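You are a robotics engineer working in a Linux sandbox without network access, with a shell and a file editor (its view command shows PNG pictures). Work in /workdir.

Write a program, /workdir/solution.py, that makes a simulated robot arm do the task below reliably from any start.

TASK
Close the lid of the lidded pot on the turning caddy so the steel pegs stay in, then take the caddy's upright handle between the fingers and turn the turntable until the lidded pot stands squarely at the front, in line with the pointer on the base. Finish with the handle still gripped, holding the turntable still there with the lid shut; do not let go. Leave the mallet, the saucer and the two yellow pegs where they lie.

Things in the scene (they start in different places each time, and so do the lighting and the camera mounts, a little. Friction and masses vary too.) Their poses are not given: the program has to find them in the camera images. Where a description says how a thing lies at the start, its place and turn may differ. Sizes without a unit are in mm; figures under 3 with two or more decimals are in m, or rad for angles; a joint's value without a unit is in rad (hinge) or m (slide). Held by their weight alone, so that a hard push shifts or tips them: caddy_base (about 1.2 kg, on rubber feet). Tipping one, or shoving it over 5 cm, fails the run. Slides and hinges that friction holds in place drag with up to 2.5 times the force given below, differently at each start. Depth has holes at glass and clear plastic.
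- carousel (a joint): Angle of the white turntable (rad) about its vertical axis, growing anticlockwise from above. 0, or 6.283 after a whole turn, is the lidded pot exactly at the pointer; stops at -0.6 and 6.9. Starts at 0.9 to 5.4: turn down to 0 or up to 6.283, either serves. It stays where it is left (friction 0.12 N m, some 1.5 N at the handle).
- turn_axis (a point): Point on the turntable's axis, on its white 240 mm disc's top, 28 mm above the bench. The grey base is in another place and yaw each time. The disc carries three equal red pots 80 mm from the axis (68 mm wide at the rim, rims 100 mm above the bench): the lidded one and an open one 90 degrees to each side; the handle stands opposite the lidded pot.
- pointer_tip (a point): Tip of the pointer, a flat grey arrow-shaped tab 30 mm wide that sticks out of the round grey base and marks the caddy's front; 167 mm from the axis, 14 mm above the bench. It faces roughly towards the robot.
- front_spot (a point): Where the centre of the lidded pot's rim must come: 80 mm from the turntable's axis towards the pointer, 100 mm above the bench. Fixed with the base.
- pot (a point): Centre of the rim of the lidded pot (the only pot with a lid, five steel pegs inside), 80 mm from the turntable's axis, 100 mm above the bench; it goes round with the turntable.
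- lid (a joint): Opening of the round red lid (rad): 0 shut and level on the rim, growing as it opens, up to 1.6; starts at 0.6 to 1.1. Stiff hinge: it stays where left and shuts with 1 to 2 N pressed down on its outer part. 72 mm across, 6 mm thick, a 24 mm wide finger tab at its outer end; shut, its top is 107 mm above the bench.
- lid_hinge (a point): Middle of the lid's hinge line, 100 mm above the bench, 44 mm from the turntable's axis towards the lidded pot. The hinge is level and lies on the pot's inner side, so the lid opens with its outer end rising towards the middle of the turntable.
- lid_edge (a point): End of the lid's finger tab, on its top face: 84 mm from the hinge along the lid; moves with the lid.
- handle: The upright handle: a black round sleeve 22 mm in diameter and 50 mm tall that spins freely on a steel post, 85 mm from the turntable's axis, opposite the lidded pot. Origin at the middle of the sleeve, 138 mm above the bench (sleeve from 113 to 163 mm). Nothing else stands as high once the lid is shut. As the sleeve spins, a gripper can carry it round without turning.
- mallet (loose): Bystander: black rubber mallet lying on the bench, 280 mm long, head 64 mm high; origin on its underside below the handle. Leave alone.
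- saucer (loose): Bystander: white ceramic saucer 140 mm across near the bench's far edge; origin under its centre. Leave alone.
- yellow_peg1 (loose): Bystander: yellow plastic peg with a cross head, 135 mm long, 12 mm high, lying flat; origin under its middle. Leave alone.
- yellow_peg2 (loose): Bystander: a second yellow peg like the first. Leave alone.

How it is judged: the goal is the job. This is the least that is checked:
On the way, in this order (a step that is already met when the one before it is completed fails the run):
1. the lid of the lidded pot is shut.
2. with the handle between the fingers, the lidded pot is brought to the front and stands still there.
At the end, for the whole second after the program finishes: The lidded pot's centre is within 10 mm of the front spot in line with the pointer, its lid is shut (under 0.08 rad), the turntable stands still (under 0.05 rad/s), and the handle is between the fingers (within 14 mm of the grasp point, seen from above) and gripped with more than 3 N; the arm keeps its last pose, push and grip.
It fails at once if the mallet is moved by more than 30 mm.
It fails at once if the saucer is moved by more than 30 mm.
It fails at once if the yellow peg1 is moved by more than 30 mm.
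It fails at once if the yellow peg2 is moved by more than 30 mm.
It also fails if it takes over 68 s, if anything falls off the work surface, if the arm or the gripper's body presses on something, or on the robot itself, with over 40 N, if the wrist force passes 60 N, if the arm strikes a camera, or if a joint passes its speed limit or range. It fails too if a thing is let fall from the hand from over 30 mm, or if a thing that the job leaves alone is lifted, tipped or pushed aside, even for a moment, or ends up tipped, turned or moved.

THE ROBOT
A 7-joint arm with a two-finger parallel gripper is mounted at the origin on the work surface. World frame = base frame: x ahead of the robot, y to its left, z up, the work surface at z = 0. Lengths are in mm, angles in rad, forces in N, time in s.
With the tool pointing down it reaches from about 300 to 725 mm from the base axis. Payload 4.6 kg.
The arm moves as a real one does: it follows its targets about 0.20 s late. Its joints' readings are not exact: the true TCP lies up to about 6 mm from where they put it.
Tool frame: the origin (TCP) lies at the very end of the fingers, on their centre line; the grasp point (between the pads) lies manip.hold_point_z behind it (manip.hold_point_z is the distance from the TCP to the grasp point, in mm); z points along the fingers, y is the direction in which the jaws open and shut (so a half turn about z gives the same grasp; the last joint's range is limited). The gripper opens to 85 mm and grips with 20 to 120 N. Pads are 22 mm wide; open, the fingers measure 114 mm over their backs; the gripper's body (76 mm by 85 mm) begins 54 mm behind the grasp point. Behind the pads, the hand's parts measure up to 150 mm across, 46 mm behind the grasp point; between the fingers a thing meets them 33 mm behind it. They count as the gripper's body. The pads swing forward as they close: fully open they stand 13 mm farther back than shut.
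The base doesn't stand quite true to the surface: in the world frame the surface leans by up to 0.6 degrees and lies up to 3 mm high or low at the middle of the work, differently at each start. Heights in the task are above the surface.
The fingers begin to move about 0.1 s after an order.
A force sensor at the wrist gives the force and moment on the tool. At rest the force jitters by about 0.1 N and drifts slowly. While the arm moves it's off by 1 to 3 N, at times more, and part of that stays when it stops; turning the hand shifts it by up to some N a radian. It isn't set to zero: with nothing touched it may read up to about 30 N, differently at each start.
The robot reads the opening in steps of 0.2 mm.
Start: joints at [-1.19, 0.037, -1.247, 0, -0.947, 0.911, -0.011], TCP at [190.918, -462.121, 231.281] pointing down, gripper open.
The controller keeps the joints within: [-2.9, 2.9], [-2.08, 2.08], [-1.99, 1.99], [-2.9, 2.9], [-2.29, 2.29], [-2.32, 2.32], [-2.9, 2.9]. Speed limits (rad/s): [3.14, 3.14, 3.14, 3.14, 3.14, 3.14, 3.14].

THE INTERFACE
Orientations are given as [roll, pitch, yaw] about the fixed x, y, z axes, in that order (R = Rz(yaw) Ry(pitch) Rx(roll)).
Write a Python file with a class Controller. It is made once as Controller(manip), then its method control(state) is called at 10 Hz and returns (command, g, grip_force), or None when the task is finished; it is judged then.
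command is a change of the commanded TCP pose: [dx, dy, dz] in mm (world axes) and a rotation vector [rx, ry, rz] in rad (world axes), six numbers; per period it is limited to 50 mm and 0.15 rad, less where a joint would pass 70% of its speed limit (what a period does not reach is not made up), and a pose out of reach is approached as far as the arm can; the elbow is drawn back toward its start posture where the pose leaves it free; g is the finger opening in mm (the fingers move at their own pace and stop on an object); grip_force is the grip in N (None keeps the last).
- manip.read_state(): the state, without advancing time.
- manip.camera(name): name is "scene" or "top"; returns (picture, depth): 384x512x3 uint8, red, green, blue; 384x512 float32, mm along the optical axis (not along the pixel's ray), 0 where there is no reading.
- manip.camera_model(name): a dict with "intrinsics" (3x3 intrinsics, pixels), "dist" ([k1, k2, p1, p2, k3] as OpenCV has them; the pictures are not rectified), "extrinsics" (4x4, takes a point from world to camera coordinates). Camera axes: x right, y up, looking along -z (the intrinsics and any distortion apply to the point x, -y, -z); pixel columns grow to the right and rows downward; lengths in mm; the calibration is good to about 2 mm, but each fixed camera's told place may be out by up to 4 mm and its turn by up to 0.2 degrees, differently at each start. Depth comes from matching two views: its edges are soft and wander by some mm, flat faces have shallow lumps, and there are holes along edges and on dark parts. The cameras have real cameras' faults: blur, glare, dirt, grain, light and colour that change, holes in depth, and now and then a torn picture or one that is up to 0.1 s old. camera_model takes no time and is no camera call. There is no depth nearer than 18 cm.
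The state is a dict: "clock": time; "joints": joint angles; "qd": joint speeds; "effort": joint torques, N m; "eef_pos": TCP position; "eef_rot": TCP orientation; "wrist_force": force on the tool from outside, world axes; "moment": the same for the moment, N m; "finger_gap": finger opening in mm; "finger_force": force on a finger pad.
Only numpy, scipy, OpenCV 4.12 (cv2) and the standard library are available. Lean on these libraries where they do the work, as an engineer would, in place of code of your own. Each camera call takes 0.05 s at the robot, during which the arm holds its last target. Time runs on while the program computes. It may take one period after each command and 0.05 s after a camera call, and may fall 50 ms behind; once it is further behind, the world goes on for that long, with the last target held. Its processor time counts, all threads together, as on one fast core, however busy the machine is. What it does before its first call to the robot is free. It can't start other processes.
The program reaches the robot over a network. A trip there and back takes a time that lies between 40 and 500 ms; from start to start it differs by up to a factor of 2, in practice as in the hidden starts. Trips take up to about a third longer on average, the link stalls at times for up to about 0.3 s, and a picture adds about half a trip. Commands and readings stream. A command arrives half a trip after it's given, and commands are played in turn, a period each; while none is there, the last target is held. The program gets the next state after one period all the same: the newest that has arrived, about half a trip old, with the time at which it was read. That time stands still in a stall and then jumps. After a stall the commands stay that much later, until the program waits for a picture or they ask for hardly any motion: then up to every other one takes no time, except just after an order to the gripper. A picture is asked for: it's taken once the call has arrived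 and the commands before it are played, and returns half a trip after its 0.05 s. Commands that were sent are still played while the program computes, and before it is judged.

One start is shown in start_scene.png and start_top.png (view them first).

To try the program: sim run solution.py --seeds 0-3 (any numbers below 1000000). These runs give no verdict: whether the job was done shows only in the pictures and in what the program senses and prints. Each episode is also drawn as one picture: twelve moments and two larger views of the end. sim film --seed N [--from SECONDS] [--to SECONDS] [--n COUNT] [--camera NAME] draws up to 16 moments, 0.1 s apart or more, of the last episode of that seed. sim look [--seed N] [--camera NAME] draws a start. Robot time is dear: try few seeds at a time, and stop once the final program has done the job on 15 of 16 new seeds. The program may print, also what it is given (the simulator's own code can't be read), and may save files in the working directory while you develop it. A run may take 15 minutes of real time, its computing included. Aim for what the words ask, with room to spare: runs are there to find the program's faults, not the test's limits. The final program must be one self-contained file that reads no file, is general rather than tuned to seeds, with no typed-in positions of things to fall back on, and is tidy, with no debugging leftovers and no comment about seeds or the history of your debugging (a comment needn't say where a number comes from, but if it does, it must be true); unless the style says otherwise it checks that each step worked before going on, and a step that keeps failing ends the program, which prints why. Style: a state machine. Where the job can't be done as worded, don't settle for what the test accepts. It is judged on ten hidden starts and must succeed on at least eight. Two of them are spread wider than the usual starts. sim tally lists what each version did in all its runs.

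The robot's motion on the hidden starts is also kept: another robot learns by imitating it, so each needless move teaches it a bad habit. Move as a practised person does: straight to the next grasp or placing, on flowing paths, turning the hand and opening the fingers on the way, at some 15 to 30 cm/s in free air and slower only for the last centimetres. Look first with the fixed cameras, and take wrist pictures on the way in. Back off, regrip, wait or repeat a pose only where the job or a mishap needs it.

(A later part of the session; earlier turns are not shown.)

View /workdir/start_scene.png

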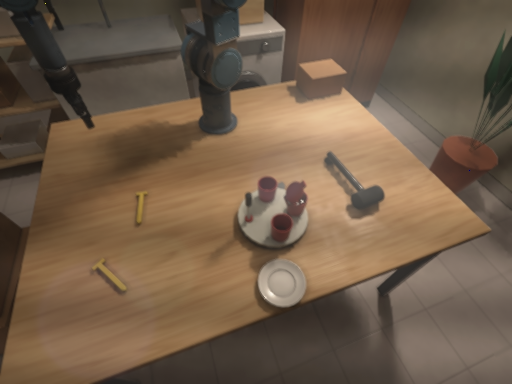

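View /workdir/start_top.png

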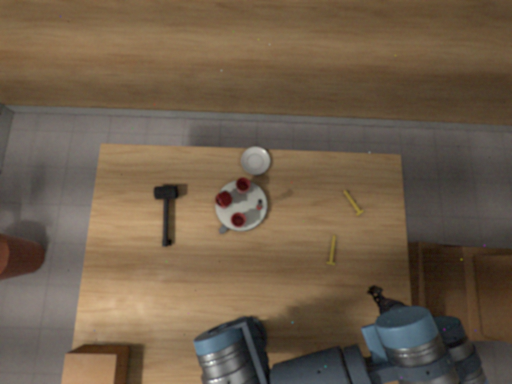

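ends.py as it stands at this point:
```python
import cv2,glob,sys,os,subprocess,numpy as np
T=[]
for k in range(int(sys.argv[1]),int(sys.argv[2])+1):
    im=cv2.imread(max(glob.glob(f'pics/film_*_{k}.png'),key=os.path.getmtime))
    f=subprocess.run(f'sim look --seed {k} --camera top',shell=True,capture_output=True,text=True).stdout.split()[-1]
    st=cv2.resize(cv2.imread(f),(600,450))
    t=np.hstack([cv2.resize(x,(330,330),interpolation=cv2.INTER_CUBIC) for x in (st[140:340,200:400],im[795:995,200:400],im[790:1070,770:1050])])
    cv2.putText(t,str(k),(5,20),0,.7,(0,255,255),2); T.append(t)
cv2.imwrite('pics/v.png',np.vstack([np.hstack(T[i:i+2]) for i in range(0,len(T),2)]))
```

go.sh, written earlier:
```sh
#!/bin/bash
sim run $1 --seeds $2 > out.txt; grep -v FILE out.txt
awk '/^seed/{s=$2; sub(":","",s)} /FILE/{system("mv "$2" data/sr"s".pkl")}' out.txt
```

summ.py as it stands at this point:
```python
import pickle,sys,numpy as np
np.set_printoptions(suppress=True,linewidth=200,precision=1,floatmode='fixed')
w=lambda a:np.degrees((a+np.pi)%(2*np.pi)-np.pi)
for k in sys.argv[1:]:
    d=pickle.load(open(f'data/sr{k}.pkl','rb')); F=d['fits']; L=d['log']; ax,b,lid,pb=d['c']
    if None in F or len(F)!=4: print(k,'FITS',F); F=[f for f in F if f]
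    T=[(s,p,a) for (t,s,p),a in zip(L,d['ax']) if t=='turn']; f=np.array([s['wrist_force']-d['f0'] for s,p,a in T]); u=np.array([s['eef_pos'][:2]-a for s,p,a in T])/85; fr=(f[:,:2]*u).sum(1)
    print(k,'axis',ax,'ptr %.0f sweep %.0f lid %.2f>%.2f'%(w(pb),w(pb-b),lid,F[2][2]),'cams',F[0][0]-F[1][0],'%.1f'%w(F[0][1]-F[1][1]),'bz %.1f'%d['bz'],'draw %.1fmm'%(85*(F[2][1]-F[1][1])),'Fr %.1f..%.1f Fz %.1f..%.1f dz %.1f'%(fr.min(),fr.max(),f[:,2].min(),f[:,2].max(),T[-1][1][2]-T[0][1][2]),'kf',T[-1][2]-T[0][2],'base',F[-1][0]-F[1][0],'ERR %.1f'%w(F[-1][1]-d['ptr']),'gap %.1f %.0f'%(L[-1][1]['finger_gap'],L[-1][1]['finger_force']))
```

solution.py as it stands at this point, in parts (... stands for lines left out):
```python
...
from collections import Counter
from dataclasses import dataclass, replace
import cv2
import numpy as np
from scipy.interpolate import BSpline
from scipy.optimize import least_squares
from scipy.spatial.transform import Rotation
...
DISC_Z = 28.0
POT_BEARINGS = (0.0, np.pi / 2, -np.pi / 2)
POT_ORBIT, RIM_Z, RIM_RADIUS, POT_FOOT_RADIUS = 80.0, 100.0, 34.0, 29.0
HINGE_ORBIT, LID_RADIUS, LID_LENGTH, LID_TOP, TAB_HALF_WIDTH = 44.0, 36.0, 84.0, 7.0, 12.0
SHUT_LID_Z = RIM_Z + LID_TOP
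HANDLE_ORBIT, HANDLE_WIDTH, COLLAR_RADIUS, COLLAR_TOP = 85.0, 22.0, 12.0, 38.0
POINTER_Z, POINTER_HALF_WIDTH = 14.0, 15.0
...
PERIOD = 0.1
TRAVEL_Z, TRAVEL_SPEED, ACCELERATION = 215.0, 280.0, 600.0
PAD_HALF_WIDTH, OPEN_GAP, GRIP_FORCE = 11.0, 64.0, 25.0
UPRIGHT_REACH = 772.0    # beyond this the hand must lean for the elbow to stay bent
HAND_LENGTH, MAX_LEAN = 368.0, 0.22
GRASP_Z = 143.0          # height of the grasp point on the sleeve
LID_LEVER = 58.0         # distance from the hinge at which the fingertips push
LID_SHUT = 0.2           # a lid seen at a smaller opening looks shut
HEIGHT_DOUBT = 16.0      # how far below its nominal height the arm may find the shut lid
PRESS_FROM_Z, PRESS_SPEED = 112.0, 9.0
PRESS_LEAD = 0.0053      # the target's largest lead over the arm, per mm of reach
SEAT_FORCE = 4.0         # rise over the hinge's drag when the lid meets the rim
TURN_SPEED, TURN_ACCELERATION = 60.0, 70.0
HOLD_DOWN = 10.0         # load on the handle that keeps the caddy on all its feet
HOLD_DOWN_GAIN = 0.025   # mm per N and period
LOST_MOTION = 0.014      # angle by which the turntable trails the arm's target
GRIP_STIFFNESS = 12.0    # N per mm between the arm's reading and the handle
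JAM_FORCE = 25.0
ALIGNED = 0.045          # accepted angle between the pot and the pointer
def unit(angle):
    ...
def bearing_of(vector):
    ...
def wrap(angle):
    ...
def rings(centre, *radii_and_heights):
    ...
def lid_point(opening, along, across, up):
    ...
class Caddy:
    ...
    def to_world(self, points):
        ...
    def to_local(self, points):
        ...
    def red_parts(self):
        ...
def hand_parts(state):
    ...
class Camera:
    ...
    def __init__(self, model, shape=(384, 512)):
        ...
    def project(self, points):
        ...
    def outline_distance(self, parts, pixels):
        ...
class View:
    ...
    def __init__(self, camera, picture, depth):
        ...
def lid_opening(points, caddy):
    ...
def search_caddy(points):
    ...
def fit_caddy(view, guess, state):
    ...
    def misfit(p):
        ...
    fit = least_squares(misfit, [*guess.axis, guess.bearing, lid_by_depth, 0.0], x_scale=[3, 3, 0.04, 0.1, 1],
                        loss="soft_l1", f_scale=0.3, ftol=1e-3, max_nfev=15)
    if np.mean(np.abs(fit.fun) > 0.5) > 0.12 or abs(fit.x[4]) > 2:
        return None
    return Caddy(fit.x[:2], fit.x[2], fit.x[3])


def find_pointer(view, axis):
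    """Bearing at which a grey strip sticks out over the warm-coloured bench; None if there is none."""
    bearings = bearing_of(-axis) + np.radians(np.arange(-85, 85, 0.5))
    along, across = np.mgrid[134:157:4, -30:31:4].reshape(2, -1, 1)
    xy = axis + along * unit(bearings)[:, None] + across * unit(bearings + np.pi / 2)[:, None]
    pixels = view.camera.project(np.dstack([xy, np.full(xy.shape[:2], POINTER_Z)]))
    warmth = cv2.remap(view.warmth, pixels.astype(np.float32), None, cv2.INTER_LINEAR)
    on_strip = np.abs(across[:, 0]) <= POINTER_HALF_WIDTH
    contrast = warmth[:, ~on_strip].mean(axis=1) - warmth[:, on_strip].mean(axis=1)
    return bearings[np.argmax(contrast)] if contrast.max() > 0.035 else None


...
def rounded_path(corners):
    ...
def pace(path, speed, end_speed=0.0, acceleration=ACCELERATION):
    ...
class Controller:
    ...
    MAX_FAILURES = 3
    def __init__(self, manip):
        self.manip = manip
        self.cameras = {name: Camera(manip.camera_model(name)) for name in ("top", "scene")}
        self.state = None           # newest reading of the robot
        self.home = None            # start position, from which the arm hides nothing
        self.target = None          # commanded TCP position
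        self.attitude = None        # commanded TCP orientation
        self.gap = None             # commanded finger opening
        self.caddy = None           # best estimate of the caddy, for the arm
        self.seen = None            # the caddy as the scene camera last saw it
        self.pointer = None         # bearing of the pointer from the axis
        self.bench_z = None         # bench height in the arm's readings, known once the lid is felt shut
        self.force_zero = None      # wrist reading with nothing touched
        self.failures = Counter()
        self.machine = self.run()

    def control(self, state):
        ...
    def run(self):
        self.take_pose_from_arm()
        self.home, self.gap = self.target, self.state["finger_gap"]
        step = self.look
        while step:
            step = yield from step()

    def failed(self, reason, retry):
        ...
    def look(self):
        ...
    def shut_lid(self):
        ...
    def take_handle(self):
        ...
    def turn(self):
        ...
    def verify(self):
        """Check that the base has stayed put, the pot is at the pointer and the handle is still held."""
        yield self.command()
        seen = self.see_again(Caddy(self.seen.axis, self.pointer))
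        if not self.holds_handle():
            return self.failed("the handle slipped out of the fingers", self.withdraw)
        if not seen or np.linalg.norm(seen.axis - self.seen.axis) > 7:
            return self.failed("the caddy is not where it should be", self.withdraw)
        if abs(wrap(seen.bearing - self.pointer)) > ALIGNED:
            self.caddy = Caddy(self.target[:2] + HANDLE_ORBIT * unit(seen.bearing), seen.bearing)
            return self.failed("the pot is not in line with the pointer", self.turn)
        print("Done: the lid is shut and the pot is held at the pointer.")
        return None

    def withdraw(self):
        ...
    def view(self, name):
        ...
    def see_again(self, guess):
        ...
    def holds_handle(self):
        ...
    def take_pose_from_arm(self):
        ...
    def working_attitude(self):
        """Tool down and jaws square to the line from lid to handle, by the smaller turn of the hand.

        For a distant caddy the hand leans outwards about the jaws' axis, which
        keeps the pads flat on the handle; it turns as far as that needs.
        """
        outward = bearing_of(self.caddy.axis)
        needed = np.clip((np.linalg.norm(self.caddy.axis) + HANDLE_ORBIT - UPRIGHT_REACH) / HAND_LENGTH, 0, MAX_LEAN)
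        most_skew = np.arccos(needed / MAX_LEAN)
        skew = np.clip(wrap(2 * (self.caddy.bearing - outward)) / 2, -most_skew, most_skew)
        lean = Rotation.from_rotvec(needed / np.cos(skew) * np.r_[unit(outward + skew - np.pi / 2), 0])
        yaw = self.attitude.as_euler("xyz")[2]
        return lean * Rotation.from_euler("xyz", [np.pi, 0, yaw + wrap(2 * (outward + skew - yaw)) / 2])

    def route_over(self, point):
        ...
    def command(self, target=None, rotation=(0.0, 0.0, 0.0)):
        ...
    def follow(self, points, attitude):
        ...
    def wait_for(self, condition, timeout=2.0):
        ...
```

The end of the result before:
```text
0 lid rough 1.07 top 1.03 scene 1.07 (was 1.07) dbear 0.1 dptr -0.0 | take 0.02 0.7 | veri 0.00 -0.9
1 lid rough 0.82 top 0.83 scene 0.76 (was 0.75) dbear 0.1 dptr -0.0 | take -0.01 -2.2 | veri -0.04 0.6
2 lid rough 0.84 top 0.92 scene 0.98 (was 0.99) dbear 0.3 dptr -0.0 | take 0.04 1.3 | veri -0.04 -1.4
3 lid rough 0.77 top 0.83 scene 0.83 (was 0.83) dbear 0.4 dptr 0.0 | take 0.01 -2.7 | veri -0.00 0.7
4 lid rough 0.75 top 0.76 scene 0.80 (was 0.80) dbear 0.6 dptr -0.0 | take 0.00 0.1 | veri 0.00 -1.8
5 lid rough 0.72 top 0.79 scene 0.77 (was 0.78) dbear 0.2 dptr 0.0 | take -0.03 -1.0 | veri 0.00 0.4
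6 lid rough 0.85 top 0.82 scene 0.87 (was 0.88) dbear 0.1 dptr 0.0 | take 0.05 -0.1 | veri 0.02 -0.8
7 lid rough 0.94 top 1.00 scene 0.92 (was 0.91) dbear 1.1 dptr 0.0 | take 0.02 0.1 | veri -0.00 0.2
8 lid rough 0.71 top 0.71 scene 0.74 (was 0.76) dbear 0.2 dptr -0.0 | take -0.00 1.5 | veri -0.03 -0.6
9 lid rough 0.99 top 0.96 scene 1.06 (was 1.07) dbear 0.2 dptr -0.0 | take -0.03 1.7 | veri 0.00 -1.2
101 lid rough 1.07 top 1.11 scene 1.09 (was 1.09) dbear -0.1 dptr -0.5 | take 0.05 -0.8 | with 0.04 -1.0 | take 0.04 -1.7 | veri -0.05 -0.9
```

```bash
cd /workdir; sed -i 's/LID_SHUT = 0.2  /LID_SHUT = 0.15 /' solution.py; sed -n 1,48p solution.py; sim run solution.py --seeds 200-207 | grep -v -e printed -e drawn | sed 's/(forces.*limit)//'; python3 ends.py 200 207
```

View /workdir/pics/v.png

```text
"""Shut the lid of the caddy's lidded pot, then turn that pot to the pointer by the handle.

States: look -> shut_lid -> take_handle -> turn -> verify. Each checks its own result;
a mishap leads through withdraw back to look. Units are mm, rad, N and s.
"""
from collections import Counter
from dataclasses import dataclass, replace

import cv2
import numpy as np
from scipy.interpolate import BSpline
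from scipy.optimize import least_squares
from scipy.spatial.transform import Rotation

# The caddy: orbits are distances from the turntable's axis, heights are above the bench.
DISC_Z = 28.0
POT_BEARINGS = (0.0, np.pi / 2, -np.pi / 2)
POT_ORBIT, RIM_Z, RIM_RADIUS, POT_FOOT_RADIUS = 80.0, 100.0, 34.0, 29.0
HINGE_ORBIT, LID_RADIUS, LID_LENGTH, LID_TOP, TAB_HALF_WIDTH = 44.0, 36.0, 84.0, 7.0, 12.0
SHUT_LID_Z = RIM_Z + LID_TOP
HANDLE_ORBIT, HANDLE_WIDTH, COLLAR_RADIUS, COLLAR_TOP = 85.0, 22.0, 12.0, 38.0
POINTER_Z, POINTER_HALF_WIDTH = 14.0, 15.0

# Motion.
PERIOD = 0.1
TRAVEL_Z, TRAVEL_SPEED, ACCELERATION = 215.0, 280.0, 600.0
PAD_HALF_WIDTH, OPEN_GAP, GRIP_FORCE = 11.0, 64.0, 25.0
UPRIGHT_REACH = 772.0    # beyond this the hand must lean for the elbow to stay bent
HAND_LENGTH, MAX_LEAN = 368.0, 0.22
GRASP_Z = 143.0          # height of the grasp point on the sleeve
LID_LEVER = 58.0         # distance from the hinge at which the fingertips push
LID_SHUT = 0.15          # a lid seen at a smaller opening looks shut
HEIGHT_DOUBT = 16.0      # how far below its nominal height the arm may find the shut lid
PRESS_FROM_Z, PRESS_SPEED = 112.0, 9.0
PRESS_LEAD = 0.0053      # the target's largest lead over the arm, per mm of reach
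SEAT_FORCE = 4.0         # rise over the hinge's drag when the lid meets the rim
TURN_SPEED, TURN_ACCELERATION = 60.0, 70.0
HOLD_DOWN = 10.0         # load on the handle that keeps the caddy on all its feet
HOLD_DOWN_GAIN = 0.025   # mm per N and period
LOST_MOTION = 0.014      # angle by which the turntable trails the arm's target
GRIP_STIFFNESS = 12.0    # N per mm between the arm's reading and the handle
JAM_FORCE = 25.0
ALIGNED = 0.045          # accepted angle between the pot and the pointer


def unit(angle):
    """Horizontal unit vector(s) at a bearing."""
    return np.stack([np.cos(angle), np.sin(angle)], axis=-1)
seed 200: ran (15.75 s, 0.23 s of it while the program computed)
  peaks : {'wrist_N': 25.56, 'joint_speed': 0.27}
    Done: the lid is shut and the pot is held at the pointer.
seed 201: ran (14.76 s, 0.28 s of it while the program computed)
  peaks : {'wrist_N': 20.81, 'joint_speed': 0.43}
    Done: the lid is shut and the pot is held at the pointer.
seed 202: ran (15.55 s, 0.18 s of it while the program computed)
  peaks : {'wrist_N': 21.88, 'joint_speed': 0.24}
    Done: the lid is shut and the pot is held at the pointer.
seed 203: ran (14.53 s, 0.14 s of it while the program computed)
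  peaks : {'wrist_N': 28.24, 'joint_speed': 0.22}
    Done: the lid is shut and the pot is held at the pointer.
seed 204: ran (12.72 s, 0.13 s of it while the program computed)
  peaks : {'wrist_N': 28.88, 'joint_speed': 0.5}
    Done: the lid is shut and the pot is held at the pointer.
seed 205: ran (15.52 s, 0.06 s of it while the program computed)
  peaks : {'wrist_N': 27.91, 'joint_speed': 0.28}
    Done: the lid is shut and the pot is held at the pointer.
seed 206: ran (14.36 s, 0.15 s of it while the program computed)
  peaks : {'wrist_N': 18.83, 'joint_speed': 0.24}
    Done: the lid is shut and the pot is held at the pointer.
seed 207: ran (13.34 s, 0.17 s of it while the program computed)
  peaks : {'wrist_N': 19.43, 'joint_speed': 0.32}
    Done: the lid is shut and the pot is held at the pointer.
8 run
```

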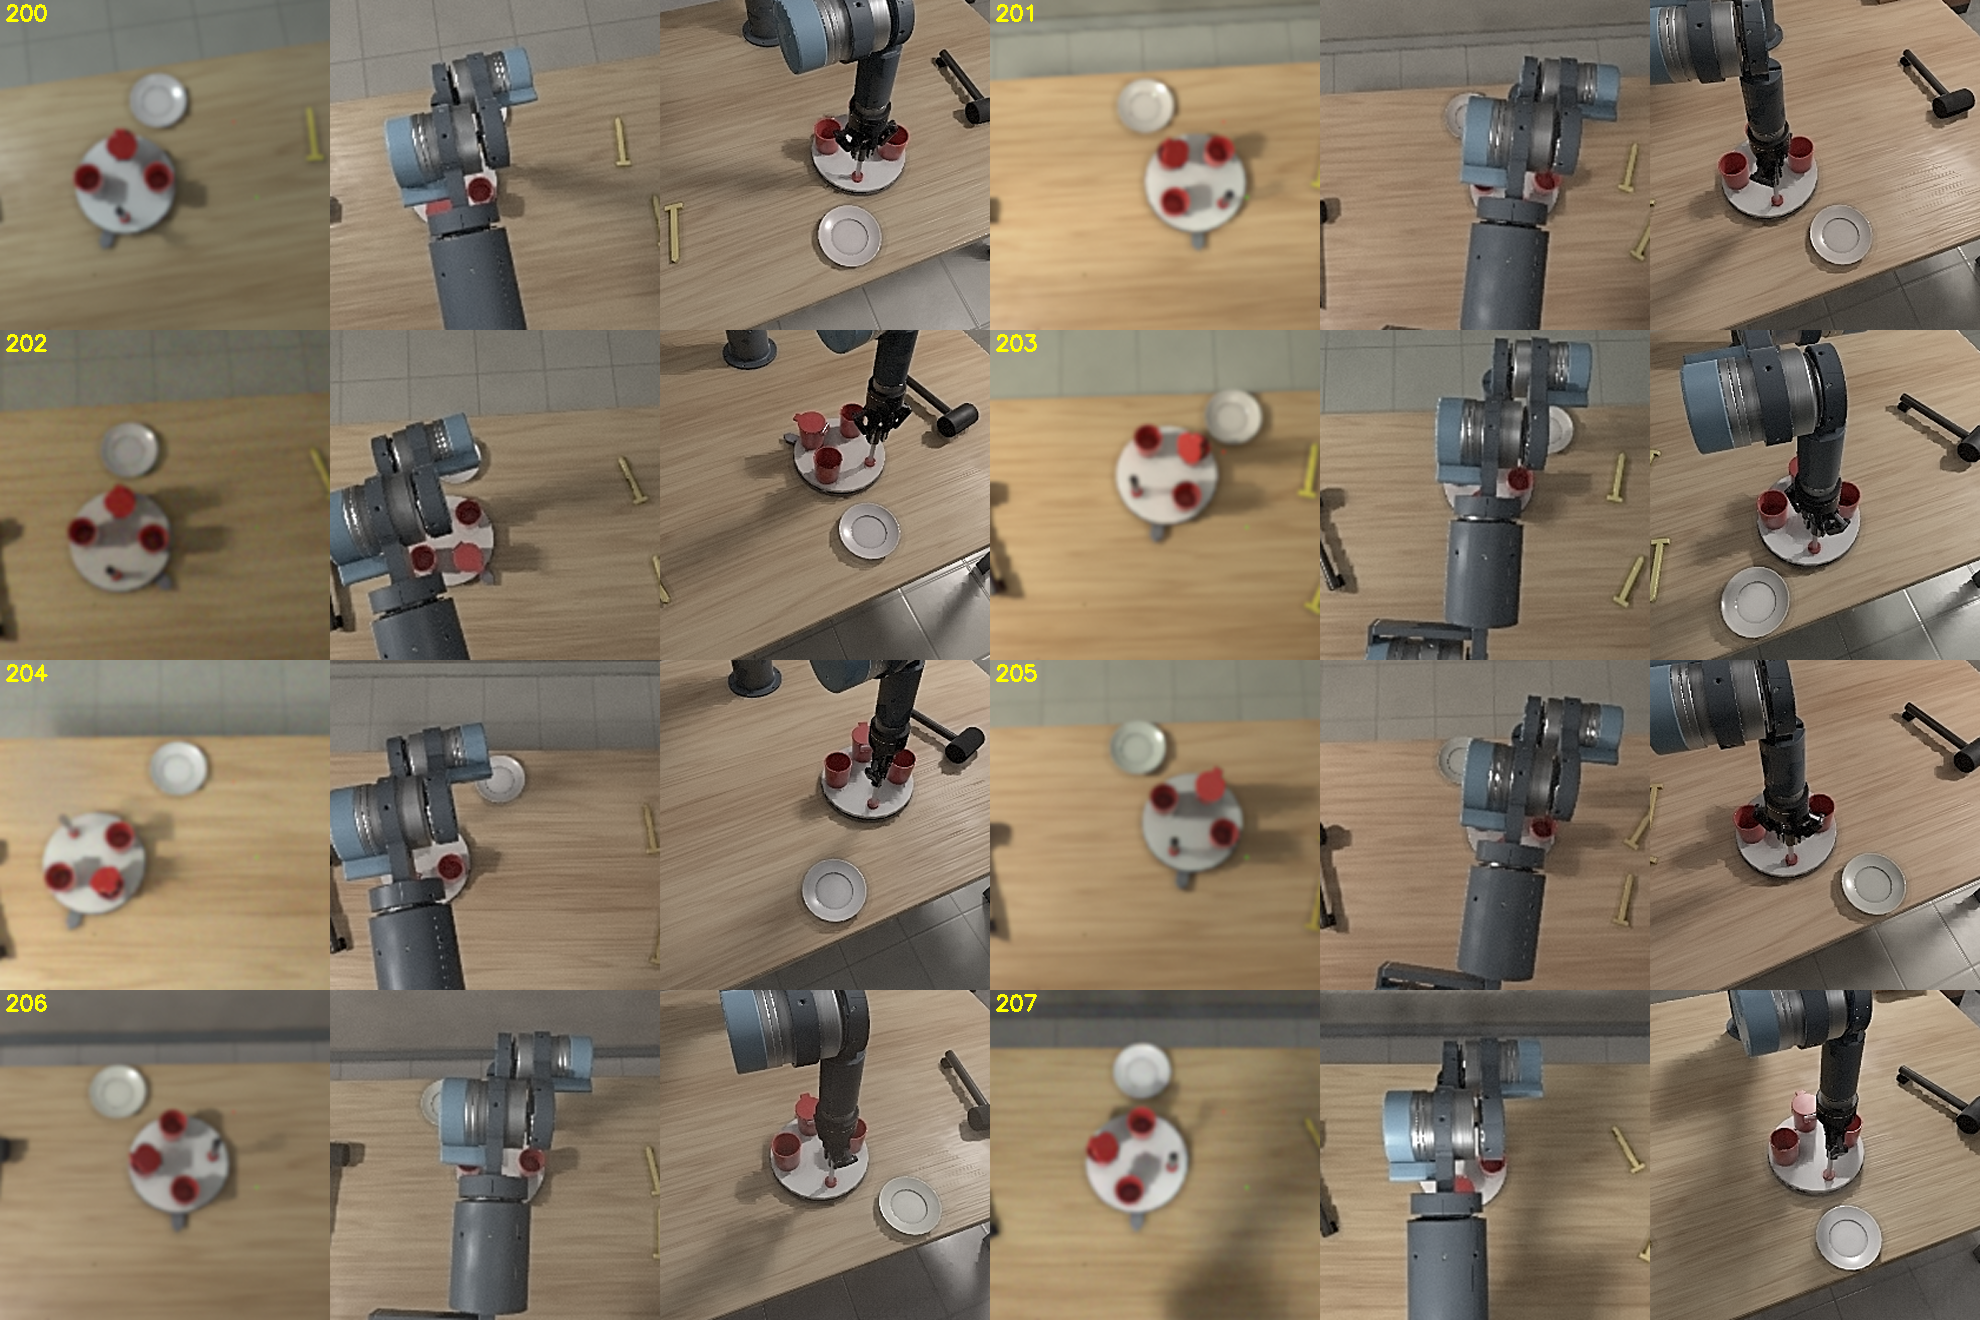

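```bash
cd /workdir; sim run solution.py --seeds 208-215 | grep -v -e printed -e drawn | sed 's/(forces.*limit)//'; python3 ends.py 208 215; sim tally
```

View /workdir/pics/v.png

```text
seed 208: ran (13.66 s, 0.08 s of it while the program computed)
  peaks : {'wrist_N': 24.07, 'joint_speed': 0.21}
    Done: the lid is shut and the pot is held at the pointer.
seed 209: ran (47.28 s, 0.46 s of it while the program computed)
  peaks : {'wrist_N': 24.41, 'joint_speed': 0.54}
    Trying again: the caddy is not where it should be.
    Trying again: the hand did not reach the handle.
    Trying again: the hand did not reach the handle.
    Giving up: the hand did not reach the handle.
seed 210: ran (13.14 s, 0.2 s of it while the program computed)
  peaks : {'wrist_N': 19.32, 'joint_speed': 0.33}
    Done: the lid is shut and the pot is held at the pointer.
seed 211: ran (15.13 s, 0.08 s of it while the program computed)
  peaks : {'wrist_N': 28.88, 'joint_speed': 0.26}
    Done: the lid is shut and the pot is held at the pointer.
seed 212: ran (13.39 s, 0.14 s of it while the program computed)
  peaks : {'wrist_N': 23.42, 'joint_speed': 0.19}
    Done: the lid is shut and the pot is held at the pointer.
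seed 213: ran (15.31 s, 0.17 s of it while the program computed)
  peaks : {'wrist_N': 24.58, 'joint_speed': 0.22}
    Done: the lid is shut and the pot is held at the pointer.
seed 214: ran (15.88 s, 0.21 s of it while the program computed)
  peaks : {'wrist_N': 31.24, 'joint_speed': 0.32}
    Done: the lid is shut and the pot is held at the pointer.
seed 215: ran (15.64 s, 0.17 s of it while the program computed)
  peaks : {'wrist_N': 25.49, 'joint_speed': 0.46}
    Done: the lid is shut and the pot is held at the pointer.
8 run
version 1, grab.py: 6 runs, on seeds 0-5; peak wrist force 0 N, highest fall 0 mm, largest shift of a thing to be left alone 0 mm
version 2, proto.py: 2 runs, on seeds 2-3; peak wrist force 34 N, highest fall 0 mm, largest shift of a thing to be left alone 0 mm
version 3, reach.py: 1 runs, on seeds 0; peak wrist force 1 N, highest fall 0 mm, largest shift of a thing to be left alone 0 mm
version 4, dev.py: 4 runs, on seeds 0-3; peak wrist force 26 N, highest fall 0 mm, largest shift of a thing to be left alone 0 mm
version 5, dev.py: 6 runs, on seeds 4-9; peak wrist force 42 N, highest fall 0 mm, largest shift of a thing to be left alone 0 mm
version 6, fault.py: 1 runs, on seeds 1; peak wrist force 26 N, highest fall 0 mm, largest shift of a thing to be left alone 0 mm
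version 7, lean.py: 2 runs, on seeds 7-8; peak wrist force 22 N, highest fall 0 mm, largest shift of a thing to be left alone 0 mm
version 8, dev.py: 2 runs, on seeds 6,101; peak wrist force 27 N, highest fall 0 mm, largest shift of a thing to be left alone 0 mm
version 9, solution.py: 8 runs, on seeds 100-107; peak wrist force 28 N, highest fall 0 mm, largest shift of a thing to be left alone 0 mm
version 10, solution.py as it stands: 16 runs, on seeds 200-215; peak wrist force 31 N, highest fall 0 mm, largest shift of a thing to be left alone 0 mm
```

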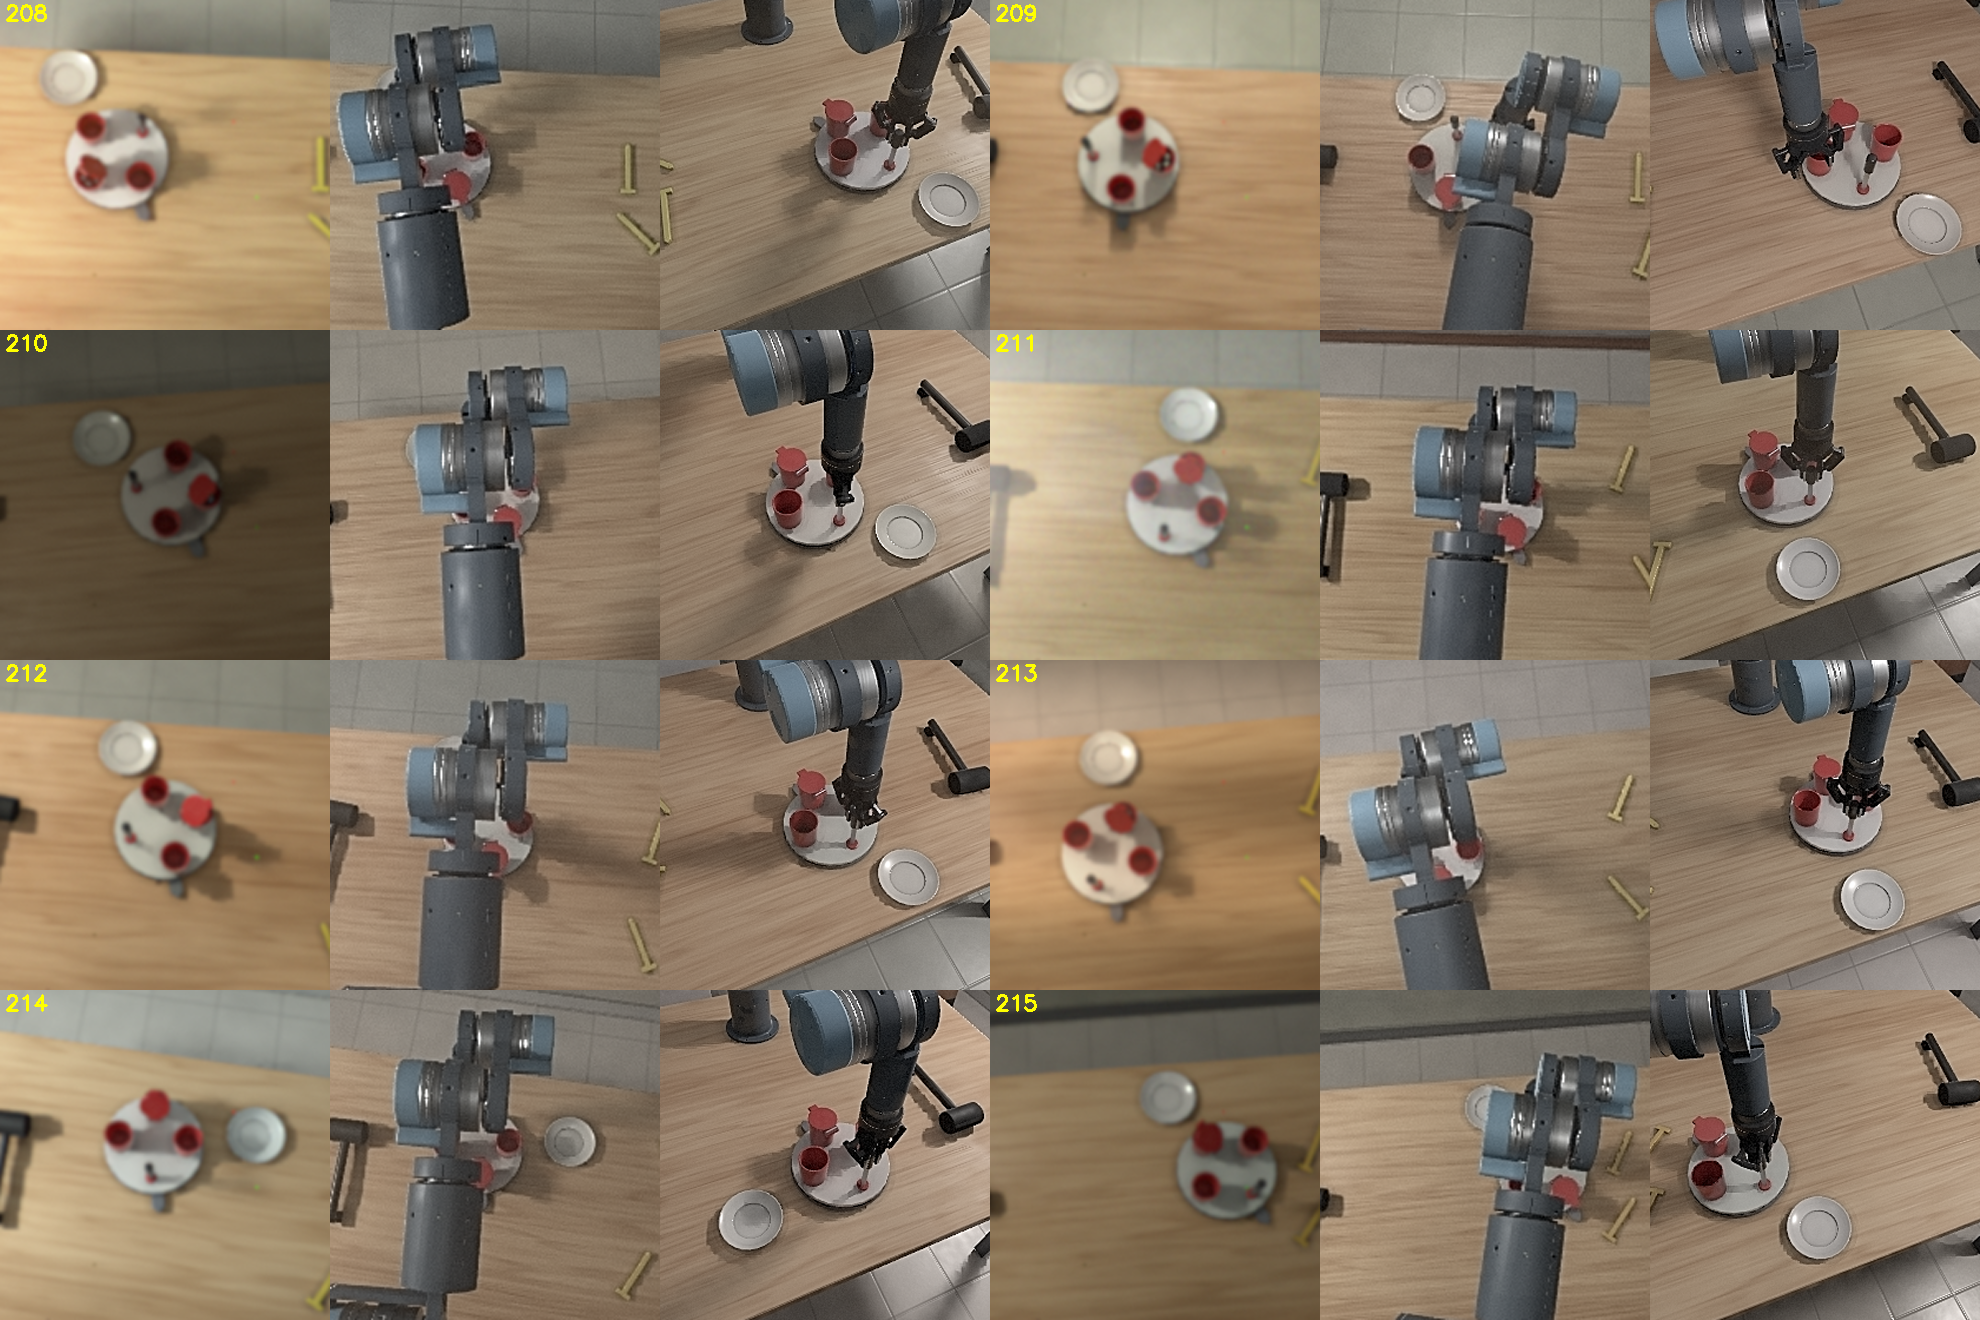

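```bash
cd /workdir; f=$(sim look --seed 209 --camera scene | awk '{print $NF}'); g=$(sim film --seed 209 --from 7 --to 24 --n 12 | awk '{print $NF}'); python3 - "$f" "$g" <<'E'
import cv2,sys,numpy as np
a=cv2.imread(sys.argv[1]); b=cv2.imread(sys.argv[2]); print(a.shape,b.shape); a=cv2.resize(a,(512,384))
cv2.imwrite('pics/v.png',np.vstack([b,np.hstack([cv2.resize(a,(600,450)),cv2.resize(a[150:285,170:350],(600,450),interpolation=cv2.INTER_CUBIC)])]))
E
```

View /workdir/pics/v.png

```text
(384, 512, 3) (675, 1200, 3)
```

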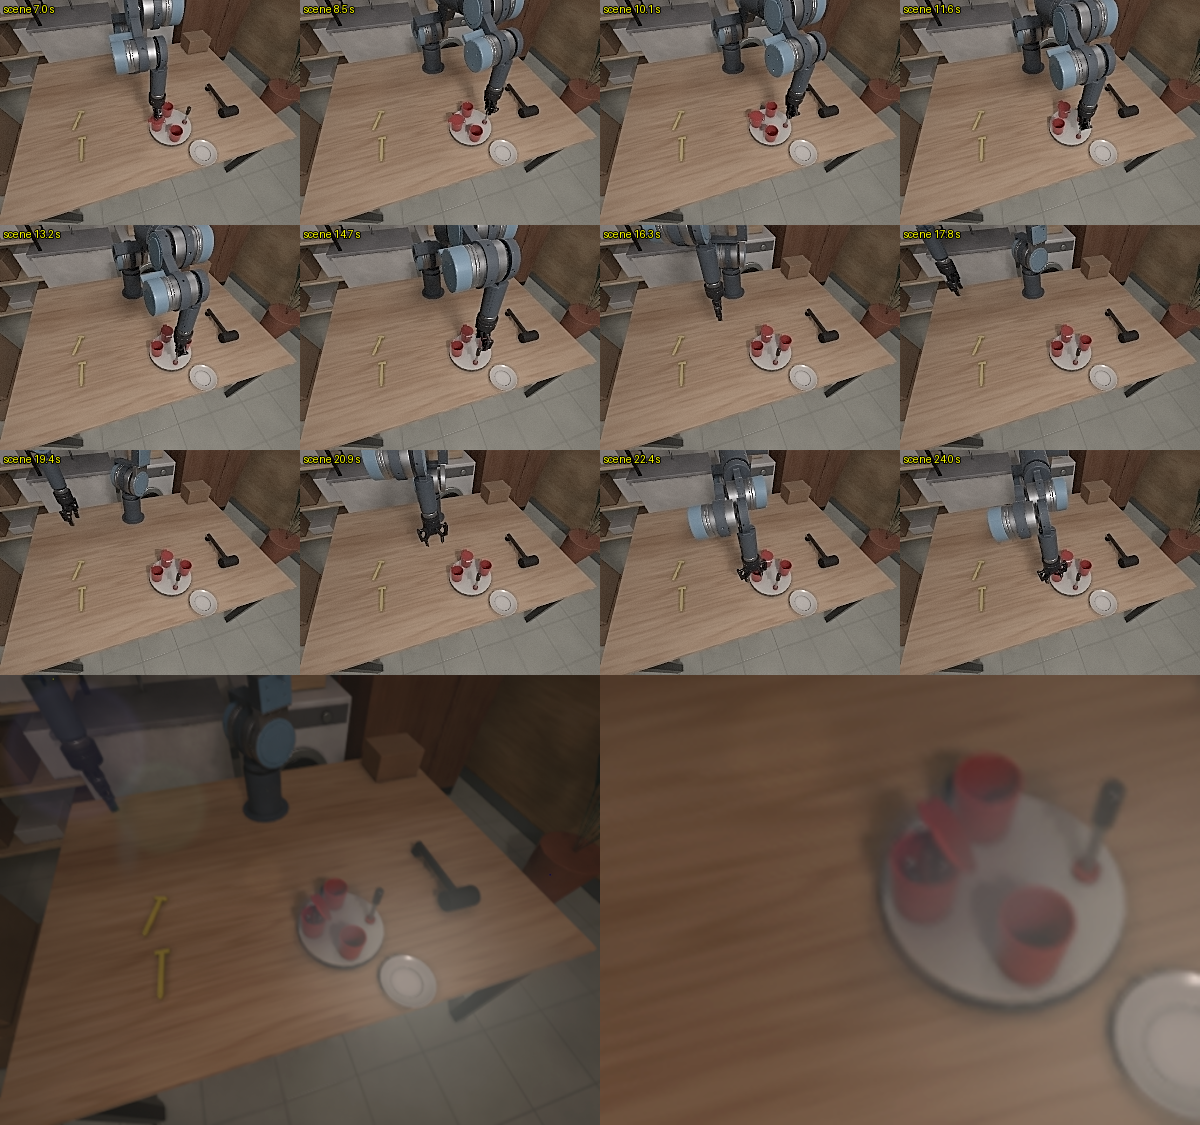

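```bash
cd /workdir; cp solution.py tested.py; python3 - <<'E'
s=open('solution.py').read()
def rep(a,b):
    global s
    assert s.count(a)==1,a
    s=s.replace(a,b)
rep("def find_pointer(view, axis):",'''def disc_in_place(view, axis):
    """Whether depth alone, which needs no colour, shows no bare bench just inside the disc's edge."""
    ring = np.c_[axis + (DISC_RADIUS - 4) * unit(np.linspace(0, 2 * np.pi, 180)), np.full(180, DISC_Z)]
    height = np.where(view.valid, view.points[..., 2], DISC_Z).astype(np.float32)
    on_ring = cv2.remap(height, view.camera.project(ring[None]).astype(np.float32), None, cv2.INTER_NEAREST)
    return np.mean(on_ring < DISC_Z / 2) < 0.04


def find_pointer(view, axis):''')
rep("DISC_Z = 28.0","DISC_RADIUS, DISC_Z = 120.0, 28.0")
rep('''        if not seen or np.linalg.norm(seen.axis - self.seen.axis) > 7:
            return self.failed("the caddy is not where it should be", self.withdraw)
        if abs(wrap(seen.bearing - self.pointer)) > ALIGNED:
            self.caddy = Caddy(self.target[:2] + HANDLE_ORBIT * unit(seen.bearing), seen.bearing)
''','''        if seen and np.linalg.norm(seen.axis - self.seen.axis) <= 7:
            bearing = seen.bearing
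        elif disc_in_place(self.view("scene"), self.seen.axis):
            print("The pots are not seen clearly: taking the turntable's angle from the arm.")
            yield self.command()
            bearing = bearing_of(self.caddy.axis - self.state["eef_pos"][:2])
        else:
            return self.failed("the caddy is not where it should be", self.withdraw)
        if abs(wrap(bearing - self.pointer)) > ALIGNED:
            self.caddy = Caddy(self.target[:2] + HANDLE_ORBIT * unit(bearing), bearing)
''')
rep('''        yaw = self.attitude.as_euler("xyz")[2]
        return lean * Rotation.from_euler("xyz", [np.pi, 0, yaw + wrap(2 * (outward + skew - yaw)) / 2])
''','''        yaw = self.home_yaw + wrap(2 * (outward + skew - self.home_yaw)) / 2
        return lean * Rotation.from_euler("xyz", [np.pi, 0, yaw])
''')
rep("by the smaller turn of the hand.","at the yaw nearer to the start's.")
rep('''        self.home, self.gap = self.target, self.state["finger_gap"]''','''        self.home, self.home_yaw, self.gap = self.target, self.state["eef_rot"][2], self.state["finger_gap"]''')
rep("        self.target = None  ","        self.home_yaw = None        # start yaw of the hand\n        self.target = None  ")
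rep('''        return lean * Rotation.from_euler("xyz", [np.pi, 0, yaw])''','''        if abs(yaw - outward) > MAX_TWIST:
            yaw = outward + skew
        return lean * Rotation.from_euler("xyz", [np.pi, 0, yaw])''')
rep("GRASP_Z = 143.0 ","MAX_TWIST = 2.7          # largest yaw of the hand against the arm, within the last joint's range\nGRASP_Z = 143.0 ")
open('solution.py','w').write(s)
E
cat > replay.py <<'E'
import pickle,numpy as np,tested,solution as S,io,contextlib
def play(M,d,blind=False):
    class Manip:
        hold_point_z=18.7; n={'top':0,'scene':0}
        def camera_model(s,n): return d[n+'_model']
        def camera(s,n):
            i=min(s.n[n],len(d[n])-1); s.n[n]+=1; im,dep=d[n][i]
            if blind and i==2: im=np.repeat(im[...,1:2],3,2)
            return im,dep
    c=M.Controller(Manip()); out=[]; L=[l[1] for l in d['log']]; b=io.StringIO()
    with contextlib.redirect_stdout(b):
        for st in L+[L[-1]]*8:
            r=c.control(st)
            if r is None: break
            out.append(np.r_[r[0],r[1],r[2]])
    return np.array(out),b.getvalue().strip().split('\n'),c
for k in range(10):
    d=pickle.load(open(f'data/sr{k}.pkl','rb')); tested.UPRIGHT_REACH=S.UPRIGHT_REACH=640. if k in(7,8) else 772.
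    a,ta,_=play(tested,d); b,tb,c=play(S,d); _,tc,_=play(S,d,True)
    v=S.View(c.cameras['scene'],*d['scene'][-1])
    print(k,'diff %.0e'%np.abs(a-b).max(),ta==tb,tb[-1][:5],'| colourless:',[t[:12] for t in tc],'| shift caught of 8:',[sum(not S.disc_in_place(v,c.seen.axis+r*S.unit(t)) for t in np.arange(8)*np.pi/4).item() if 0 else int(sum(not S.disc_in_place(v,c.seen.axis+r*S.unit(t)) for t in np.arange(8)*np.pi/4)) for r in(0,5,10,15,25)])
w=0
for y in np.linspace(-320,320,9):
  for x in (500,600,700):
    for b in np.linspace(-3.14,3.14,90):
        c.caddy=S.Caddy(np.array([x,y]),b); w=max(w,abs(c.working_attitude().as_euler('xyz')[2]-np.arctan2(y,x)))
print('largest twist',w)
E
OMP_NUM_THREADS=1 python3 replay.py; diff tested.py solution.py; awk 'length>120' solution.py
```

```text
0 diff 1e-13 True Done: | colourless: ['The pots are', 'Done: the li'] | shift caught of 8: [0, 2, 6, 8, 8]
1 diff 5e-17 True Done: | colourless: ['The pots are', 'Done: the li'] | shift caught of 8: [0, 6, 7, 7, 7]
2 diff 2e-01 True Done: | colourless: ['The pots are', 'Done: the li'] | shift caught of 8: [0, 7, 8, 8, 8]
3 diff 0e+00 True Done: | colourless: ['Trying again'] | shift caught of 8: [8, 8, 8, 8, 8]
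4 diff 0e+00 True Done: | colourless: ['The pots are', 'Done: the li'] | shift caught of 8: [0, 7, 8, 8, 8]
5 diff 0e+00 True Done: | colourless: ['The pots are', 'Done: the li'] | shift caught of 8: [0, 2, 7, 7, 8]
6 diff 0e+00 True Done: | colourless: ['The pots are', 'Done: the li'] | shift caught of 8: [0, 6, 7, 8, 8]
7 diff 0e+00 True Done: | colourless: ['The pots are', 'Done: the li'] | shift caught of 8: [0, 2, 7, 7, 8]
8 diff 0e+00 True Done: | colourless: ['The pots are', 'Done: the li'] | shift caught of 8: [0, 7, 8, 8, 8]
9 diff 0e+00 True Done: | colourless: ['The pots are', 'Done: the li'] | shift caught of 8: [0, 5, 8, 8, 8]
largest twist 2.69596674335275
16c16
< DISC_Z = 28.0
---
> DISC_RADIUS, DISC_Z = 120.0, 28.0
29a30
> MAX_TWIST = 2.7          # largest yaw of the hand against the arm, within the last joint's range
217a219,226
> def disc_in_place(view, axis):
>     """Whether depth alone, which needs no colour, shows no bare bench just inside the disc's edge."""
>     ring = np.c_[axis + (DISC_RADIUS - 4) * unit(np.linspace(0, 2 * np.pi, 180)), np.full(180, DISC_Z)]
>     height = np.where(view.valid, view.points[..., 2], DISC_Z).astype(np.float32)
>     on_ring = cv2.remap(height, view.camera.project(ring[None]).astype(np.float32), None, cv2.INTER_NEAREST)
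>     return np.mean(on_ring < DISC_Z / 2) < 0.04
> 
> 
263a273
>         self.home_yaw = None        # start yaw of the hand
281c291
<         self.home, self.gap = self.target, self.state["finger_gap"]
---
>         self.home, self.home_yaw, self.gap = self.target, self.state["eef_rot"][2], self.state["finger_gap"]
410c420,426
<         if not seen or np.linalg.norm(seen.axis - self.seen.axis) > 7:
---
>         if seen and np.linalg.norm(seen.axis - self.seen.axis) <= 7:
>             bearing = seen.bearing
>         elif disc_in_place(self.view("scene"), self.seen.axis):
>             print("The pots are not seen clearly: taking the turntable's angle from the arm.")
>             yield self.command()
>             bearing = bearing_of(self.caddy.axis - self.state["eef_pos"][:2])
>         else:
412,413c428,429
<         if abs(wrap(seen.bearing - self.pointer)) > ALIGNED:
<             self.caddy = Caddy(self.target[:2] + HANDLE_ORBIT * unit(seen.bearing), seen.bearing)
---
>         if abs(wrap(bearing - self.pointer)) > ALIGNED:
>             self.caddy = Caddy(self.target[:2] + HANDLE_ORBIT * unit(bearing), bearing)
449c465
<         """Tool down and jaws square to the line from lid to handle, by the smaller turn of the hand.
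---
>         """Tool down and jaws square to the line from lid to handle, at the yaw nearer to the start's.
459,460c475,478
<         yaw = self.attitude.as_euler("xyz")[2]
<         return lean * Rotation.from_euler("xyz", [np.pi, 0, yaw + wrap(2 * (outward + skew - yaw)) / 2])
---
>         yaw = self.home_yaw + wrap(2 * (outward + skew - self.home_yaw)) / 2
>         if abs(yaw - outward) > MAX_TWIST:
>             yaw = outward + skew
>         return lean * Rotation.from_euler("xyz", [np.pi, 0, yaw])
```

```bash
cd /workdir; sed -i 's/(DISC_RADIUS - 4)/(DISC_RADIUS - 9)/' solution.py; sed -i "s/'diff %.0e'%np.abs(a-b).max()/'pos diff %.0e'%np.abs(a-b)[:,[0,1,2,6,7]].max(),'yaw diff %.3f'%(b-a)[:,5].sum()/" replay.py; OMP_NUM_THREADS=1 python3 replay.py; mkdir -p dev; for f in *.py go.sh out.txt; do [ $f = solution.py ] || mv $f dev/; done; sed -n '/^class Controller/,$p' solution.py | sed -n 1,175p
```

```text
0 pos diff 1e-13 yaw diff 0.000 True Done: | colourless: ['The pots are', 'Done: the li'] | shift caught of 8: [0, 0, 2, 5, 8]
1 pos diff 0e+00 yaw diff -0.000 True Done: | colourless: ['The pots are', 'Done: the li'] | shift caught of 8: [0, 0, 4, 6, 7]
2 pos diff 1e-13 yaw diff 3.142 True Done: | colourless: ['The pots are', 'Done: the li'] | shift caught of 8: [0, 0, 5, 7, 8]
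3 pos diff 0e+00 yaw diff 0.000 True Done: | colourless: ['The pots are', 'Done: the li'] | shift caught of 8: [0, 1, 5, 8, 8]
4 pos diff 0e+00 yaw diff 0.000 True Done: | colourless: ['The pots are', 'Done: the li'] | shift caught of 8: [0, 0, 2, 8, 8]
5 pos diff 0e+00 yaw diff 0.000 True Done: | colourless: ['The pots are', 'Done: the li'] | shift caught of 8: [0, 0, 1, 6, 8]
6 pos diff 0e+00 yaw diff 0.000 True Done: | colourless: ['The pots are', 'Done: the li'] | shift caught of 8: [0, 0, 3, 7, 7]
7 pos diff 0e+00 yaw diff 0.000 True Done: | colourless: ['The pots are', 'Done: the li'] | shift caught of 8: [0, 0, 1, 5, 8]
8 pos diff 0e+00 yaw diff 0.000 True Done: | colourless: ['The pots are', 'Done: the li'] | shift caught of 8: [0, 0, 5, 7, 7]
9 pos diff 0e+00 yaw diff 0.000 True Done: | colourless: ['The pots are', 'Done: the li'] | shift caught of 8: [0, 0, 4, 7, 8]
largest twist 2.69596674335275
class Controller:
    """Each state is a generator that yields one command per period and returns the next state."""

    MAX_FAILURES = 3

    def __init__(self, manip):
        self.manip = manip
        self.cameras = {name: Camera(manip.camera_model(name)) for name in ("top", "scene")}
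        self.state = None           # newest reading of the robot
        self.home = None            # start position, from which the arm hides nothing
        self.home_yaw = None        # start yaw of the hand
        self.target = None          # commanded TCP position
        self.attitude = None        # commanded TCP orientation
        self.gap = None             # commanded finger opening
        self.caddy = None           # best estimate of the caddy, for the arm
        self.seen = None            # the caddy as the scene camera last saw it
        self.pointer = None         # bearing of the pointer from the axis
        self.bench_z = None         # bench height in the arm's readings, known once the lid is felt shut
        self.force_zero = None      # wrist reading with nothing touched
        self.failures = Counter()
        self.machine = self.run()

    def control(self, state):
        self.state = state
        return next(self.machine, None)

    def run(self):
        self.take_pose_from_arm()
        self.home, self.home_yaw, self.gap = self.target, self.state["eef_rot"][2], self.state["finger_gap"]
        step = self.look
        while step:
            step = yield from step()

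    def failed(self, reason, retry):
        """The state to go on with after a failed check; None when it has failed too often."""
        self.failures[reason] += 1
        if self.failures[reason] >= self.MAX_FAILURES:
            print(f"Giving up: {reason}.")
            return None
        print(f"Trying again: {reason}.")
        return retry

    # States

    def look(self):
        """Find the caddy with both cameras, and its pointer from above."""
        views = [self.view("top"), self.view("scene")]
        rough = search_caddy(np.vstack([view.red_points for view in views]))
        top, scene = (fit_caddy(view, rough, self.state) for view in views)
        fits = [fit for fit in (top, scene) if fit]
        self.pointer = find_pointer(views[0], (top or rough).axis)
        unclear = "the caddy and its pointer are not seen clearly"
        agreed = len(fits) == 2 and abs(wrap(top.bearing - scene.bearing)) < 0.08
        last_chance = self.failures[unclear] == self.MAX_FAILURES - 1
        if self.pointer is None or not (agreed or (fits and last_chance)):
            yield self.command()
            return self.failed(unclear, self.look)
        self.seen = scene or top
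        self.caddy = Caddy(np.mean([fit.axis for fit in fits], axis=0),
                           np.mean([fit.bearing for fit in fits]), self.seen.lid)
        return self.shut_lid if self.bench_z is None or self.caddy.lid > LID_SHUT else self.take_handle

    def shut_lid(self):
        """Sweep the lid down its arc with the shut fingertips, until it is felt to meet the rim."""
        self.gap = 0.0
        openings = np.linspace(max(self.caddy.lid, LID_SHUT) + 0.25, 0.3, 5)
        arc = lid_point(openings, LID_LEVER, 0.0, LID_TOP) - [PAD_HALF_WIDTH, 0, 0]
        arc = self.caddy.to_world(np.vstack([arc, [arc[-1, 0], 0, PRESS_FROM_Z]]))
        path = rounded_path([*self.route_over(arc[0]), *arc])
        speed = np.interp(path[:, 2], [PRESS_FROM_Z, 130, 170, TRAVEL_Z], [25, 70, 120, TRAVEL_SPEED])
        yield from self.follow(pace(path, speed, PRESS_SPEED), self.working_attitude())

        # The lead bounds the force on the rim; it is less near the base, where the arm is stiffer.
        lead = PRESS_LEAD * np.linalg.norm(self.target[:2])
        drag = [self.state["wrist_force"][2]]
        for _ in range(60):
            height, force = self.state["eef_pos"][2], self.state["wrist_force"][2]
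            if height < SHUT_LID_Z - HEIGHT_DOUBT or force - drag[0] > JAM_FORCE:
                break
            if height < PRESS_FROM_Z + 6 and force - np.median(drag) > SEAT_FORCE:
                self.bench_z = height - SHUT_LID_Z
                yield self.command(np.r_[self.target[:2], height + 3])
                return self.take_handle
            drag.append(force)
            lowest = min(height, PRESS_FROM_Z) - lead
            yield self.command(np.r_[self.target[:2], max(self.target[2] - PRESS_SPEED * PERIOD, lowest)])
        return self.failed("the lid was not felt to meet the rim", self.withdraw)

    def take_handle(self):
        """Cross the turntable so that the handle comes between the fingers from the side, and grip it."""
        attitude = self.working_attitude()
        _, jaws, fingers = attitude.as_matrix().T
        height = self.bench_z + GRASP_Z
        entry, grasp = (self.caddy.to_world([[0, 0, height + 6], [-HANDLE_ORBIT, 0, height]])
                        + self.manip.hold_point_z * fingers)
        entry -= jaws * (jaws @ (entry - grasp))
        on_lid = self.target[2] < grasp[2]
        route = [self.target, np.r_[self.target[:2], entry[2]]] if on_lid else self.route_over(entry)
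        path = pace(rounded_path([*route, entry, grasp]), TRAVEL_SPEED)
        yield self.command(path[0])
        self.gap = OPEN_GAP
        yield from self.follow(path[1:], attitude)
        if not (yield from self.wait_for(lambda: np.linalg.norm(self.state["eef_pos"] - grasp) < 8)):
            return self.failed("the hand did not reach the handle", self.withdraw)

        self.gap, free_forces = 0.0, []
        for _ in range(3):
            free_forces.append(self.state["wrist_force"])
            yield self.command()
        self.force_zero = np.median(free_forces, axis=0)
        if not (yield from self.wait_for(self.holds_handle)):
            return self.failed("the handle is not between the fingers", self.withdraw)

        # The closing jaws draw the handle to their middle, which turns the turntable a little.
        seen = self.see_again(replace(self.seen, lid=0.0))
        if seen:
            if seen.lid > LID_SHUT:
                return self.failed("the lid is still open", self.withdraw)
            self.caddy.bearing += seen.bearing - self.seen.bearing
            self.seen = seen
        self.caddy.axis = self.state["eef_pos"][:2] + HANDLE_ORBIT * unit(self.caddy.bearing)
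        return self.turn

    def turn(self):
        """Carry the handle round the shorter way, bearing down lightly and refining the axis by feel.

        A Kalman filter tracks the axis: the handle stays on its orbit, so any
        departure from it, in position or in radial force, is an error of the axis.
        """
        caddy = self.caddy
        angle = wrap(self.pointer - caddy.bearing)
        sweep = np.linspace(0, angle + np.sign(angle) * LOST_MOTION, 200)
        orbit = pace(-HANDLE_ORBIT * unit(caddy.bearing + sweep), TURN_SPEED, acceleration=TURN_ACCELERATION)
        tangent = unit(caddy.bearing + np.pi / 2)
        covariance = 2.0 * np.outer(tangent, tangent) + 0.1 * np.eye(2)
        for spoke in np.pad(orbit, ((0, 3), (0, 0)), "edge"):
            force = self.state["wrist_force"] - self.force_zero
            if not self.holds_handle():
                return self.failed("the handle slipped out of the fingers", self.withdraw)
            if np.linalg.norm(force[:2]) > JAM_FORCE:
                return self.failed("the turntable is jammed", self.withdraw)
            offset = self.state["eef_pos"][:2] - caddy.axis
            outward = offset / np.linalg.norm(offset)
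            error = outward @ (offset + force[:2] / GRIP_STIFFNESS) - HANDLE_ORBIT
            gain = covariance @ outward / (outward @ covariance @ outward + 1.0)
            caddy.axis = caddy.axis + gain * error
            covariance += 0.03 * np.eye(2) - np.outer(gain, outward @ covariance)
            height = self.target[2] + HOLD_DOWN_GAIN * (force[2] - HOLD_DOWN)
            yield self.command(np.r_[caddy.axis + spoke, height])
        return self.verify

    def verify(self):
        """Check that the base has stayed put, the pot is at the pointer and the handle is still held."""
        yield self.command()
        seen = self.see_again(Caddy(self.seen.axis, self.pointer))
        if not self.holds_handle():
            return self.failed("the handle slipped out of the fingers", self.withdraw)
        if seen and np.linalg.norm(seen.axis - self.seen.axis) <= 7:
            bearing = seen.bearing
        elif disc_in_place(self.view("scene"), self.seen.axis):
            print("The pots are not seen clearly: taking the turntable's angle from the arm.")
            yield self.command()
            bearing = bearing_of(self.caddy.axis - self.state["eef_pos"][:2])
        else:
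            return self.failed("the caddy is not where it should be", self.withdraw)
        if abs(wrap(bearing - self.pointer)) > ALIGNED:
            self.caddy = Caddy(self.target[:2] + HANDLE_ORBIT * unit(bearing), bearing)
            return self.failed("the pot is not in line with the pointer", self.turn)
        print("Done: the lid is shut and the pot is held at the pointer.")
        return None

    def withdraw(self):
        """After a mishap: let go, and clear the cameras' view for a fresh look."""
        yield self.command(self.state["eef_pos"])
        self.gap = OPEN_GAP
```

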